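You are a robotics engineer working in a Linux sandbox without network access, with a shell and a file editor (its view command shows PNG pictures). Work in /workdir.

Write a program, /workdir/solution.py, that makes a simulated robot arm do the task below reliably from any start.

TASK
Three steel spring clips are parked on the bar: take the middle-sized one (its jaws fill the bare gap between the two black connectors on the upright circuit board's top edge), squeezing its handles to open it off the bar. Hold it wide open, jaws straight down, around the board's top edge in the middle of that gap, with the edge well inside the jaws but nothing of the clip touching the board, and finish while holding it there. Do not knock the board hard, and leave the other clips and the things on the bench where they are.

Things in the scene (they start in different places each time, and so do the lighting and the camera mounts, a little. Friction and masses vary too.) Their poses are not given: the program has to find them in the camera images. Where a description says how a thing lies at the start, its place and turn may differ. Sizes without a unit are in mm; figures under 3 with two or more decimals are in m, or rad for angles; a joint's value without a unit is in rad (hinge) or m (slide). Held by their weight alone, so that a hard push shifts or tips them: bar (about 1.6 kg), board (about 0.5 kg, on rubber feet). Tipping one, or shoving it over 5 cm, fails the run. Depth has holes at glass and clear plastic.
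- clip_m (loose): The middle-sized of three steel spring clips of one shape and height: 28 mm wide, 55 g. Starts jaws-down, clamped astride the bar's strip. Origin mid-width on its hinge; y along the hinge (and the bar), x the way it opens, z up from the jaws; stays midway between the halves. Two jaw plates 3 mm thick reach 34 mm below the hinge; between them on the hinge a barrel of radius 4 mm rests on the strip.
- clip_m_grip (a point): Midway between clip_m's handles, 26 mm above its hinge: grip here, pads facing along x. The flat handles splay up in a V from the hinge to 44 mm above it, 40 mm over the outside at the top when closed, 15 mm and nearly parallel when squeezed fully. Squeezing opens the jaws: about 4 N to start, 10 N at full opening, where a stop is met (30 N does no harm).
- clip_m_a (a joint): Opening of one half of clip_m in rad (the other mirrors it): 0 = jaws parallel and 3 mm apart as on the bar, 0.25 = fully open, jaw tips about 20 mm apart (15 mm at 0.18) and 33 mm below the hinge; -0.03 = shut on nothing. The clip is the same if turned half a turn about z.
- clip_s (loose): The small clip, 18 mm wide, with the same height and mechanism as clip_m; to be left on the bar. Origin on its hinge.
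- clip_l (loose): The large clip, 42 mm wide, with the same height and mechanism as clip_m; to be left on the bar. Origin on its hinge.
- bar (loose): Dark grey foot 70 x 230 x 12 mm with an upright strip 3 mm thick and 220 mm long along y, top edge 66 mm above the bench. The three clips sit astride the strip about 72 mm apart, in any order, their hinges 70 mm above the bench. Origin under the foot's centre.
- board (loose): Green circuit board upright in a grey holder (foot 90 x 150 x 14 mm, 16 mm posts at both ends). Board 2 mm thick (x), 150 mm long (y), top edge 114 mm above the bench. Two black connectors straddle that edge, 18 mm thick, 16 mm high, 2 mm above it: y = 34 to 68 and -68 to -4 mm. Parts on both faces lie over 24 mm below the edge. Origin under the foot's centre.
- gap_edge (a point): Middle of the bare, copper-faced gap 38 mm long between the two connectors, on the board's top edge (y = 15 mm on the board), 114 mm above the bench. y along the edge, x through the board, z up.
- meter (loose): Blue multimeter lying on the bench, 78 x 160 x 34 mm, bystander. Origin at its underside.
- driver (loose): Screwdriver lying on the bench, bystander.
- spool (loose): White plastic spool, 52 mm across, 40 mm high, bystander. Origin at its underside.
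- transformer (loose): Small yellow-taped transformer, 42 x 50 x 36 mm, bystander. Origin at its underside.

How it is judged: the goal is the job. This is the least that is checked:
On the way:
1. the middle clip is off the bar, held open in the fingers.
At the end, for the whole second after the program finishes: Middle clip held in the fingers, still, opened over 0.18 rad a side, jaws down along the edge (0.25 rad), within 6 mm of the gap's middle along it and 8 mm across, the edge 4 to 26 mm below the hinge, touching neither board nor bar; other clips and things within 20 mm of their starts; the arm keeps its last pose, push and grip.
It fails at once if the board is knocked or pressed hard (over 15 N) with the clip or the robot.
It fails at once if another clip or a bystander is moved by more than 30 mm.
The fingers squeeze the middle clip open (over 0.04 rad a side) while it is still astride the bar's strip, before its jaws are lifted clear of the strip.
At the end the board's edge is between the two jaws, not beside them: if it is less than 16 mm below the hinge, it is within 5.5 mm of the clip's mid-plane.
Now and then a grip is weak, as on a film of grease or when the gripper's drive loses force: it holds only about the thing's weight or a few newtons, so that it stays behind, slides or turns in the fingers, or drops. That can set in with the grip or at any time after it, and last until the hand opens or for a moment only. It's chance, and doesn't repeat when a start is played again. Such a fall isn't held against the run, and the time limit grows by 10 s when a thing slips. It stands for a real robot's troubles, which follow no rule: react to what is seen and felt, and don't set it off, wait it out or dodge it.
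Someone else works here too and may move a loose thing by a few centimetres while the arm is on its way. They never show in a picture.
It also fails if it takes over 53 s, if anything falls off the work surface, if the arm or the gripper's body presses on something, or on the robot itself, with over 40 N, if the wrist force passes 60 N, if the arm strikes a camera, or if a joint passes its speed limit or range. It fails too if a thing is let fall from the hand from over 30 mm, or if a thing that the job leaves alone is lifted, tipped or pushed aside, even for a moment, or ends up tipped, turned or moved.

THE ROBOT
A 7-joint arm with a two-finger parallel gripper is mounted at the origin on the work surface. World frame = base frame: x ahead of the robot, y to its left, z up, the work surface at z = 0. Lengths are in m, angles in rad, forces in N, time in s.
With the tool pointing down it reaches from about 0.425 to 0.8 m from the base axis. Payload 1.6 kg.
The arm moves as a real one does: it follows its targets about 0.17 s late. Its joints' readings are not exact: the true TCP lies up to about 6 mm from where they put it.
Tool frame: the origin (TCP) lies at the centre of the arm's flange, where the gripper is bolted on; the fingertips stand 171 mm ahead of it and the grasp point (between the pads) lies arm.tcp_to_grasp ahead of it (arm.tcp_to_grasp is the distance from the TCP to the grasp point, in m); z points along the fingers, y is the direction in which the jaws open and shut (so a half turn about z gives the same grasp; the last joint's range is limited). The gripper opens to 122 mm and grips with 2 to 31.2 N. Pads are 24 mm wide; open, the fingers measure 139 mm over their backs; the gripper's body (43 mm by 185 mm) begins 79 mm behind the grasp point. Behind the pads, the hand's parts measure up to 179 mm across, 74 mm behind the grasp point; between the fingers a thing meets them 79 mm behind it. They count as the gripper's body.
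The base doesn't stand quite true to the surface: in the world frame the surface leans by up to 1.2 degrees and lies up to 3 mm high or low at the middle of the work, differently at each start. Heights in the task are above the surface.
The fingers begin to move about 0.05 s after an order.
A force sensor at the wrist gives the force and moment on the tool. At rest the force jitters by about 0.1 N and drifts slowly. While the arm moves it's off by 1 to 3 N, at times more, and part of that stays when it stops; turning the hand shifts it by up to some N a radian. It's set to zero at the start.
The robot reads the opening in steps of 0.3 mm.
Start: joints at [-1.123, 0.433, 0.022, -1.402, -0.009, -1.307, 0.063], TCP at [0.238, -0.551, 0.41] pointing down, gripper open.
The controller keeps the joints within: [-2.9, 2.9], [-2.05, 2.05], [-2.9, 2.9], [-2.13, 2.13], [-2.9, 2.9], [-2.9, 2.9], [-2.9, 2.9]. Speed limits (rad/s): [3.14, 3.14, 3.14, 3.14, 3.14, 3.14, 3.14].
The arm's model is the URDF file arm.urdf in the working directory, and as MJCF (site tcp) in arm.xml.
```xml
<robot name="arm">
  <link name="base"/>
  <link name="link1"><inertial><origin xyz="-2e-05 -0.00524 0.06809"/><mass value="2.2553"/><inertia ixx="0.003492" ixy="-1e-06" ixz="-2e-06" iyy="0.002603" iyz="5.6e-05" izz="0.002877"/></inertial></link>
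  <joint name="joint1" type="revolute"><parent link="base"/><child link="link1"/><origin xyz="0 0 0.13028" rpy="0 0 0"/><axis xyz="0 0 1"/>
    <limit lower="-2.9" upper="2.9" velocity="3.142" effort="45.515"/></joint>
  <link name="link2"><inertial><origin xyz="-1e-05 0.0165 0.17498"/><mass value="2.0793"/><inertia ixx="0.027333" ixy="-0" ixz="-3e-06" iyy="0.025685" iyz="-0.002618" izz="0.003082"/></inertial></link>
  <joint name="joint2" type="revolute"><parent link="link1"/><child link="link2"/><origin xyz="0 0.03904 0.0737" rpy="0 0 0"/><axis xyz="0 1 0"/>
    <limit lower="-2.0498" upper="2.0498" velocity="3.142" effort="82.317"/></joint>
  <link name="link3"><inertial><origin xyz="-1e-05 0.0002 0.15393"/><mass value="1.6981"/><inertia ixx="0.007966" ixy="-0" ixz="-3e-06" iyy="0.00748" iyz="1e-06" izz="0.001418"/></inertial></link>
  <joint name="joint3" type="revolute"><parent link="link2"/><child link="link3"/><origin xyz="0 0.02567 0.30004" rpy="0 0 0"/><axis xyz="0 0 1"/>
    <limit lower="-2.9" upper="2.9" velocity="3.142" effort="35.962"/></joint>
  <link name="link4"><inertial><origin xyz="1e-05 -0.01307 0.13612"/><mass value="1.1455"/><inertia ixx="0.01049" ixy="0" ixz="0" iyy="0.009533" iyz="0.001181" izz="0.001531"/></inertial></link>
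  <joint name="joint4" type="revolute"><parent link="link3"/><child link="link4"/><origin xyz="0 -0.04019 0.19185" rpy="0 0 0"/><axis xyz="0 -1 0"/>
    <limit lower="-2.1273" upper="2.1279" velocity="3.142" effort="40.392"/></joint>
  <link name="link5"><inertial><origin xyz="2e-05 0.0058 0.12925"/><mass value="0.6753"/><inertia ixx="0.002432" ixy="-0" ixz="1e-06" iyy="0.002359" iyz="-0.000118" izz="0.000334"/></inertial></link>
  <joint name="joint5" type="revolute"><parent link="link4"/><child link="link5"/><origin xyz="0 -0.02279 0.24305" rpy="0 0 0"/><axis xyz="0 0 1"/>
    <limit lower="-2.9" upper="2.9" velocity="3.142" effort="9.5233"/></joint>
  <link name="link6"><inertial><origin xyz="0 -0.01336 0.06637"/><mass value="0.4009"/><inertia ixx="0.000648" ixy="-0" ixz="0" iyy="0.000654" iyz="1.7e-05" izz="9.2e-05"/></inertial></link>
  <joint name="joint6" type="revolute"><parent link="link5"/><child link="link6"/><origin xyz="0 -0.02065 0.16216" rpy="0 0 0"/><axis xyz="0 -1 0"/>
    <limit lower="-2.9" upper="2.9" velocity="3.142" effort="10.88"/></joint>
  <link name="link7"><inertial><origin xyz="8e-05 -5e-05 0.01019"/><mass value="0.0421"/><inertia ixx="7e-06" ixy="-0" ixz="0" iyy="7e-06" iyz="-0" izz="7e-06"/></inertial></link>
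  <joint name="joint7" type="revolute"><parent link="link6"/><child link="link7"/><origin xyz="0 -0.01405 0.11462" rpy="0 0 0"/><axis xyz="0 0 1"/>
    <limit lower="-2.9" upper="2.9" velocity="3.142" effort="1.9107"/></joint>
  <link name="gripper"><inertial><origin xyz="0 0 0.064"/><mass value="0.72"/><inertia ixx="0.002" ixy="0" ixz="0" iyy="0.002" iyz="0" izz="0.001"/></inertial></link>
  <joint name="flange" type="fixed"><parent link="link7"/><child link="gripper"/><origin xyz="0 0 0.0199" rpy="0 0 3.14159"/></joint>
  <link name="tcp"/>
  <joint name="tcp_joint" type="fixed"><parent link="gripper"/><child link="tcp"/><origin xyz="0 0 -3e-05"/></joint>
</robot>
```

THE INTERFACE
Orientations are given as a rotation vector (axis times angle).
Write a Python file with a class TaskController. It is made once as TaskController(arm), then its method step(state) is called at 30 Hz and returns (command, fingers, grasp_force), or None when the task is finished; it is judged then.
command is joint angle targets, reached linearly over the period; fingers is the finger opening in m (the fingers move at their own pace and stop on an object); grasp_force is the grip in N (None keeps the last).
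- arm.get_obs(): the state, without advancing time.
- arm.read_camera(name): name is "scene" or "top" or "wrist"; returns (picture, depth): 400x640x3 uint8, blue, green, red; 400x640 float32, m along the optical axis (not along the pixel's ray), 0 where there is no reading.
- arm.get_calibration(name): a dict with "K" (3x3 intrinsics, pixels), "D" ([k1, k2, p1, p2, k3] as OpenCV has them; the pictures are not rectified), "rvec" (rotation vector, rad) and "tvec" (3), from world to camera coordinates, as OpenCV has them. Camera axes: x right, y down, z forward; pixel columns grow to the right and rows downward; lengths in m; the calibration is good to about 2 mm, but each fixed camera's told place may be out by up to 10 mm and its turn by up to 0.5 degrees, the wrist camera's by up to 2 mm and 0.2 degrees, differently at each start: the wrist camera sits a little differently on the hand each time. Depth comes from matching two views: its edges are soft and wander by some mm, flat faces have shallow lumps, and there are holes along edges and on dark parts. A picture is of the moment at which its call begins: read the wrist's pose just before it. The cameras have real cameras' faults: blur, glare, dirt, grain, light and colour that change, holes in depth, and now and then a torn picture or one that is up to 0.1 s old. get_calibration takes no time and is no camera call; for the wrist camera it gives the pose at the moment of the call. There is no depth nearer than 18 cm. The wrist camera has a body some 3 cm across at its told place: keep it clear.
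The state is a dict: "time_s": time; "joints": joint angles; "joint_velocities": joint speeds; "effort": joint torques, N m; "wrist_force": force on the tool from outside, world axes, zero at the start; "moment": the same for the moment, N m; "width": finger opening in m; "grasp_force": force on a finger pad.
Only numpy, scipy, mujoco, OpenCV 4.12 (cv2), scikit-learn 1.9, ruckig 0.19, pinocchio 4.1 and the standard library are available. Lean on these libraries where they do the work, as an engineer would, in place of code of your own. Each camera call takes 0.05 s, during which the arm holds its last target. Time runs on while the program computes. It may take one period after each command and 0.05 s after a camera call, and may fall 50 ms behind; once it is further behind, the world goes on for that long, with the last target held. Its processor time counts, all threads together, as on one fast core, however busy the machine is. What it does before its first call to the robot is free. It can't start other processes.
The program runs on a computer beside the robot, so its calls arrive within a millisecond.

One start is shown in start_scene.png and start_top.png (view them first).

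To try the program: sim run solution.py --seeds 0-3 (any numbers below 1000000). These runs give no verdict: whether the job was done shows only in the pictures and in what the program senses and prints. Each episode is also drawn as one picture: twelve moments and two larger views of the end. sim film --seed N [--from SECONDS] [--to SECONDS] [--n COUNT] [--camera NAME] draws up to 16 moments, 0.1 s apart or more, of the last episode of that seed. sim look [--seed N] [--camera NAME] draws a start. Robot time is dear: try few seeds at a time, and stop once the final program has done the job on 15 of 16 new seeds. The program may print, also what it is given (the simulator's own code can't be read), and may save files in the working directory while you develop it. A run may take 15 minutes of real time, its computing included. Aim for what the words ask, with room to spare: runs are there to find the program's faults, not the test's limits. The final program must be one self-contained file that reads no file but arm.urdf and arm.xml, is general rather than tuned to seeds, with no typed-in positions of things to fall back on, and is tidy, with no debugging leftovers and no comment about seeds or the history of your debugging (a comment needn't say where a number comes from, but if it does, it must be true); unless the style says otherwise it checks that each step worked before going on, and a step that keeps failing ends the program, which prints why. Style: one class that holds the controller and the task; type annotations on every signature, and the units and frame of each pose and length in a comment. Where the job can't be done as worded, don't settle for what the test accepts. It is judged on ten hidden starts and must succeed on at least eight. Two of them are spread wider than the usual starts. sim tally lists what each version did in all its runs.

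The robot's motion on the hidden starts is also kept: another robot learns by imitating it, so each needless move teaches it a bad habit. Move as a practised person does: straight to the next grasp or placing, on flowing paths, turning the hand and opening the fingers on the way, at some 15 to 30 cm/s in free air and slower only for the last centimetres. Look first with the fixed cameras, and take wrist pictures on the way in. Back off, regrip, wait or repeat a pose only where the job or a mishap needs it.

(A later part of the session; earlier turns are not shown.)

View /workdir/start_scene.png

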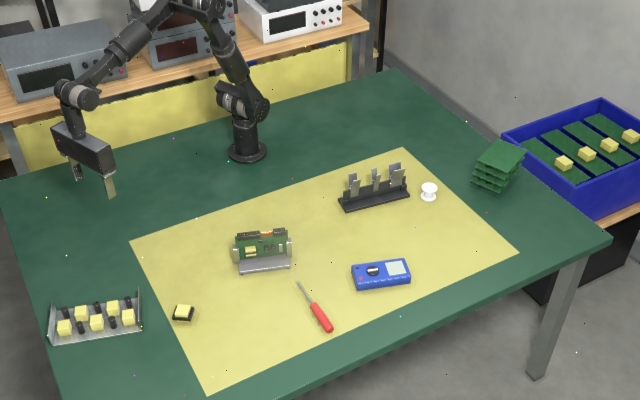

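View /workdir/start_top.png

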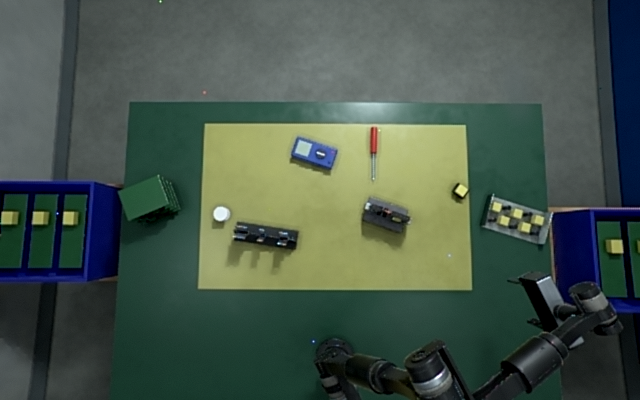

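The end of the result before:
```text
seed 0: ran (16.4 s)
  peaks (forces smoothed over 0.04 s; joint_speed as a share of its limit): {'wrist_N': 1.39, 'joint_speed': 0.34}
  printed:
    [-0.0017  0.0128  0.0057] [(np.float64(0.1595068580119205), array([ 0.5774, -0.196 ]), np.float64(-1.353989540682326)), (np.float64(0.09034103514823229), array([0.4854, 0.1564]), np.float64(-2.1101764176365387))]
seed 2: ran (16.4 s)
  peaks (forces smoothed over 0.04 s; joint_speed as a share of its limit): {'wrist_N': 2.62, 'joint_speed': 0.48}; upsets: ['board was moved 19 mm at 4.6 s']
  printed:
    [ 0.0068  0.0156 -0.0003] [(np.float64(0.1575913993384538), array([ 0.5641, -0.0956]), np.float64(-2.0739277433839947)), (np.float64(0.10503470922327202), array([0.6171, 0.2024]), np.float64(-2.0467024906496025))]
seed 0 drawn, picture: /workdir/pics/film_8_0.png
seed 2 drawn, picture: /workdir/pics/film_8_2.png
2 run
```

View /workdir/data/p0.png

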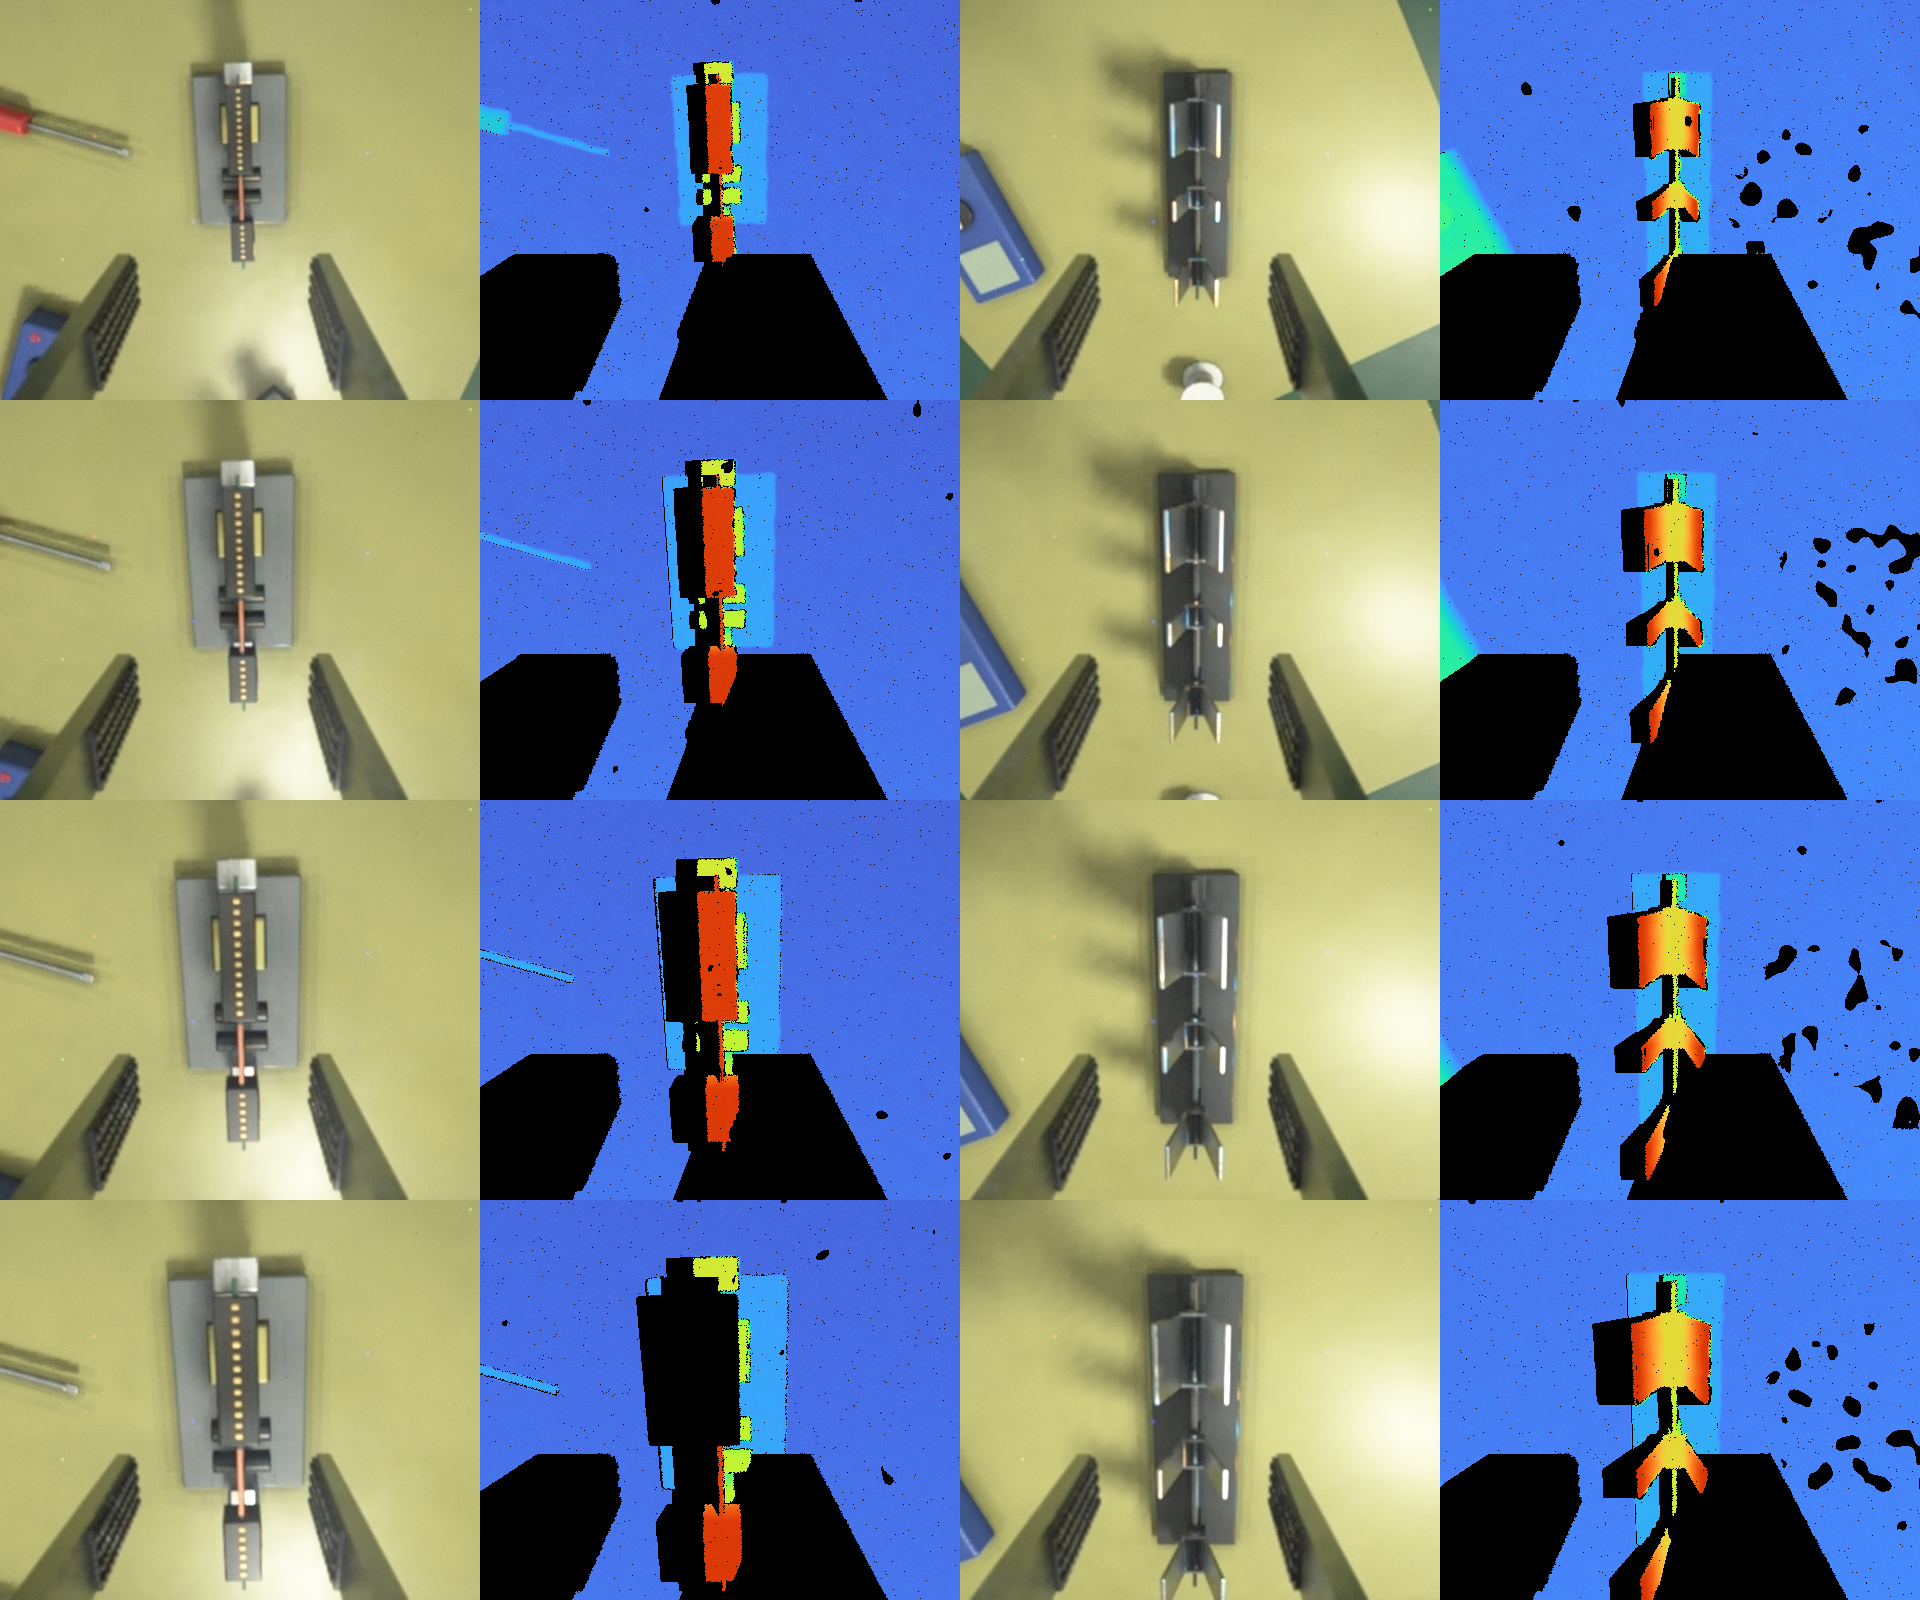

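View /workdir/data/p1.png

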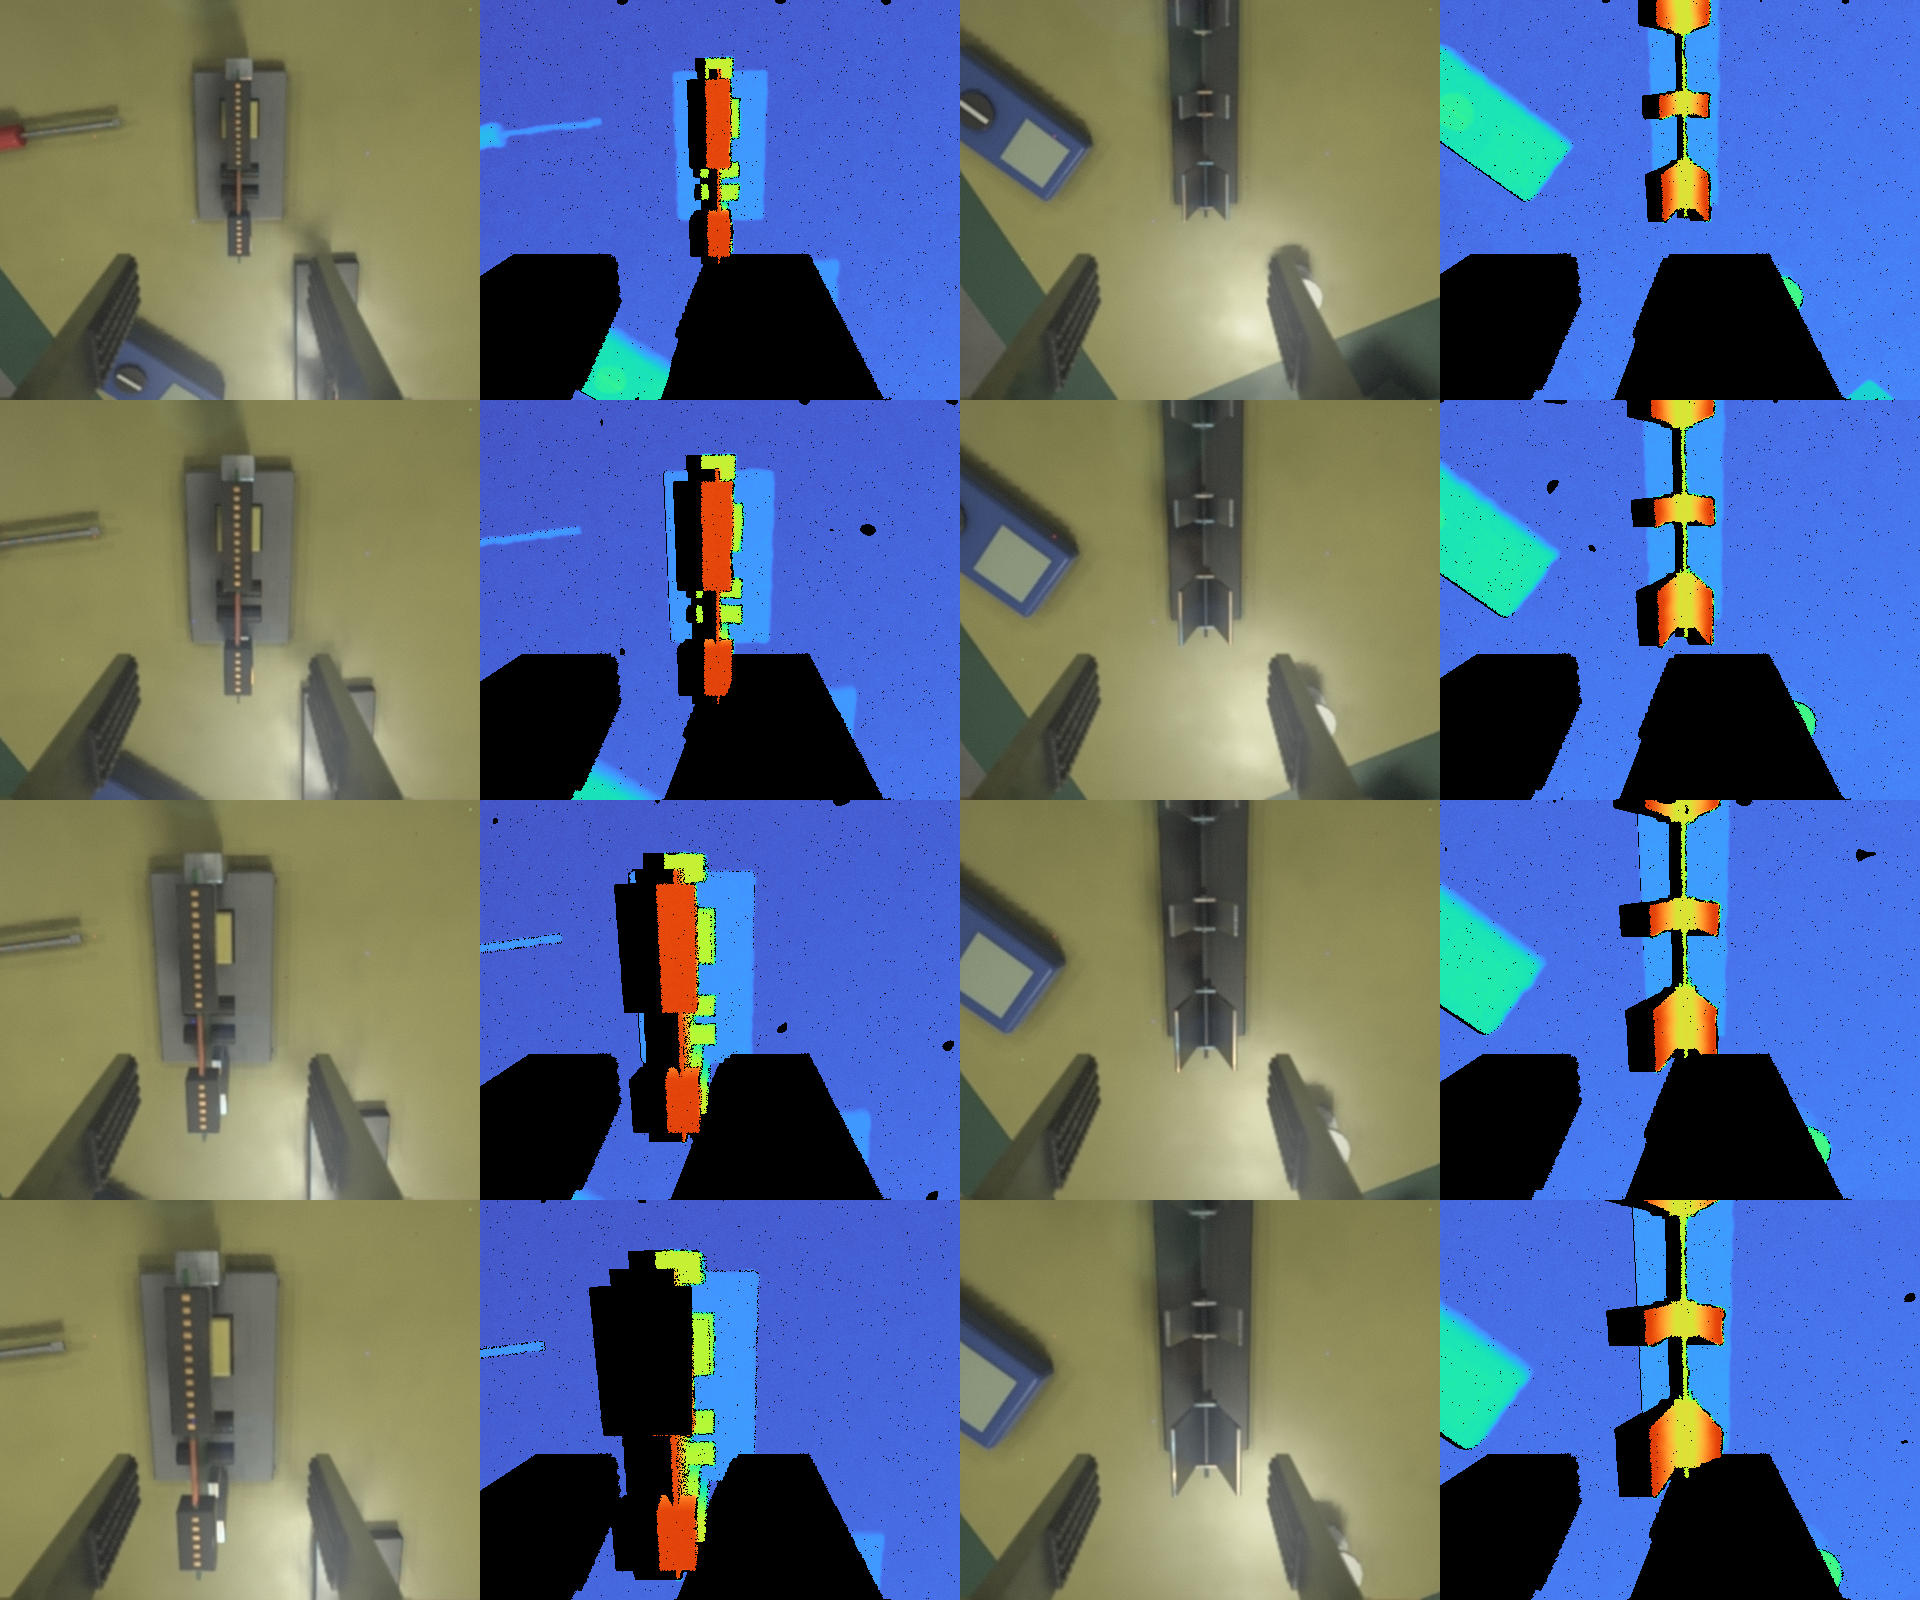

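```bash
cd /workdir; cat > dev/v3.py <<'E'
import numpy as np, pickle, glob, cv2,sys
np.set_printoptions(precision=4,suppress=True,linewidth=200)
def cloud(c,dep):
    u,v=np.meshgrid(np.arange(640),np.arange(400))
    n=cv2.undistortPoints(np.stack([u,v],-1).reshape(-1,1,2).astype(np.float32),c['K'],c['D']).reshape(400,640,2)
    p=np.dstack([n*dep[...,None],dep]); R=cv2.Rodrigues(c['rvec'])[0]
    return (p-c['tvec'])@R
out=[]
for j,f in enumerate(sorted(glob.glob('data/probe*'))):
    log,tr=pickle.load(open(f,'rb')); rows=[]
    T=np.array([t[0]['time_s'] for t in tr])
    for tag,n,st,c,im,dep in log[2:]:
        i=np.argmin(abs(T-st['time_s'])); x=tr[i][2]
        print(st['time_s'],'qerr',st['joints']-tr[i-1][1], st['wrist_force'])
        P=cloud(c,dep); ok=dep>0; t=P[ok&(abs(P[...,2])<.02)]
        for k in (.008,.004,.003,.003):
            A=np.c_[t[:,:2]-x[:2],np.ones(len(t))]; pl=np.linalg.lstsq(A,t[:,2],rcond=None)[0]; r=A@pl-t[:,2]; t=t[abs(r)<k]
        print('   ',pl,r.std())
        Q=P[ok]-np.r_[x[:2],pl[2]]; z=np.r_[-pl[:2],1]; z/=np.linalg.norm(z); ax=np.array([np.cos(x[3]),np.sin(x[3]),0]); ax-=z*(ax@z); Q=Q@np.c_[ax,np.cross(z,ax),z]
        hi=Q[:,2]>.075; Q2=Q[hi]; print('    top',np.percentile(Q2[:,2],[50,90,99]))
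        img=np.zeros((190,960,3),np.uint8); col=im[ok]
        for q,cc in zip(Q2,col[hi]):
            u,v=int(q[0]*3000+400),int(q[1]*3000+95)
            if 0<=u<760 and 0<=v<190: img[v,u]=np.minimum(255,cc*1.5+40)
        for q in Q[Q[:,2]>.05]:
            u,v=int(q[1]*2500+860),int(330-q[2]*2500)
            if 760<=u<960 and 0<=v<190: img[v,u]=255
        img[0]=80; rows.append(img)
    out.append(np.vstack(rows))
cv2.imwrite('data/a.png',np.hstack(out))
E
python3 dev/v3.py
```

View /workdir/data/a.png

View /workdir/pics/film_8_0.png

```text
3.1 qerr [-0.0006  0.0001 -0.0001 -0.0001  0.      0.0002  0.    ] [ 0.5281  0.0078 -0.2341]
    [-0.0005  0.0102  0.0008] 0.0008898348211425231
    top [0.1157 0.1167 0.1175]
4.35 qerr [ 0.     -0.0003  0.0001  0.0003 -0.     -0.0001  0.    ] [ 0.3451  0.0505 -0.1608]
    [-0.0005  0.0106  0.0009] 0.0007850999732670749
    top [0.1157 0.1166 0.1174]
5.6 qerr [ 0.     -0.0002 -0.      0.0001 -0.     -0.      0.    ] [ 0.1956 -0.2639 -0.0622]
    [-0.0006  0.0108  0.001 ] 0.0007348162803147447
    top [0.1157 0.1166 0.1174]
6.85 qerr [ 0.     -0.0002 -0.      0.0001 -0.     -0.     -0.    ] [0.4028 0.0343 0.1034]
    [-0.0006  0.0107  0.0011] 0.000708889107462638
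    top [0.1156 0.1165 0.1172]
10.6 qerr [-0.0003 -0.0027 -0.0001 -0.0001  0.0001  0.      0.0001] [ 2.1285 -1.5034  0.0789]
    [0.0019 0.0087 0.0047] 0.0009366534957302462
    top [0.1003 0.1129 0.1146]
11.85 qerr [ 0.     -0.0002  0.0001  0.0003 -0.     -0.      0.    ] [ 1.9152 -1.4865 -0.0109]
    [0.0019 0.0089 0.0049] 0.000854853725954913
    top [0.0996 0.1132 0.1147]
13.1 qerr [ 0.     -0.0002 -0.      0.0001 -0.     -0.     -0.    ] [ 2.1237 -1.4025 -0.0777]
    [0.0017 0.0093 0.005 ] 0.0007920974316835429
    top [0.0993 0.1132 0.1147]
14.35 qerr [ 0.     -0.0001  0.      0.0001 -0.     -0.     -0.    ] [ 1.6684 -1.3585  0.1319]
    [0.0015 0.0093 0.005 ] 0.0007518963414885044
    top [0.0992 0.1133 0.1147]
3.1 qerr [-0.0004 -0.0001 -0.0003 -0.0003  0.      0.0002  0.0002] [-0.4635 -0.7287  1.4824]
    [-0.0005  0.0133 -0.002 ] 0.0008706906057650438
    top [0.1155 0.1165 0.1173]
4.35 qerr [ 0.     -0.0003  0.0001  0.0003 -0.     -0.      0.    ] [-0.294  -0.7393  1.8527]
    [-0.0003  0.0134 -0.002 ] 0.0007899838328829285
    top [0.1155 0.1164 0.1172]
5.6 qerr [ 0.     -0.0002 -0.      0.0001 -0.     -0.     -0.    ] [-0.6774 -0.5827  1.8387]
    [-0.      0.0135 -0.002 ] 0.0007432286596073071
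    top [0.1155 0.1164 0.1172]
6.85 qerr [ 0.     -0.0001 -0.      0.0001 -0.     -0.      0.    ] [-0.5659 -0.8326  1.6883]
    [-0.      0.0134 -0.002 ] 0.0007142037324560412
    top [0.1151 0.1162 0.1169]
10.6 qerr [-0.0002 -0.     -0.0001 -0.     -0.     -0.      0.    ] [-0.5163 -0.8539  1.4653]
    [-0.      0.0117  0.0021] 0.0009329509474284843
    top [0.099  0.1129 0.1145]
11.85 qerr [ 0.     -0.0002  0.0001  0.0002  0.0002 -0.     -0.    ] [-0.3212 -0.7844  1.7881]
    [0.0001 0.0119 0.0021] 0.0008611739013441902
    top [0.0987 0.1129 0.1144]
13.1 qerr [ 0.     -0.0002  0.      0.0001 -0.      0.     -0.    ] [-0.5214 -0.7374  1.8843]
    [0.0004 0.0122 0.0022] 0.0008085144494337452
    top [0.0978 0.113  0.1145]
14.35 qerr [-0.     -0.0001 -0.      0.0001 -0.     -0.     -0.    ] [-0.406  -0.6104  1.5636]
    [0.0005 0.0125 0.0022] 0.000765773483324411
    top [0.0973 0.113  0.1144]
```

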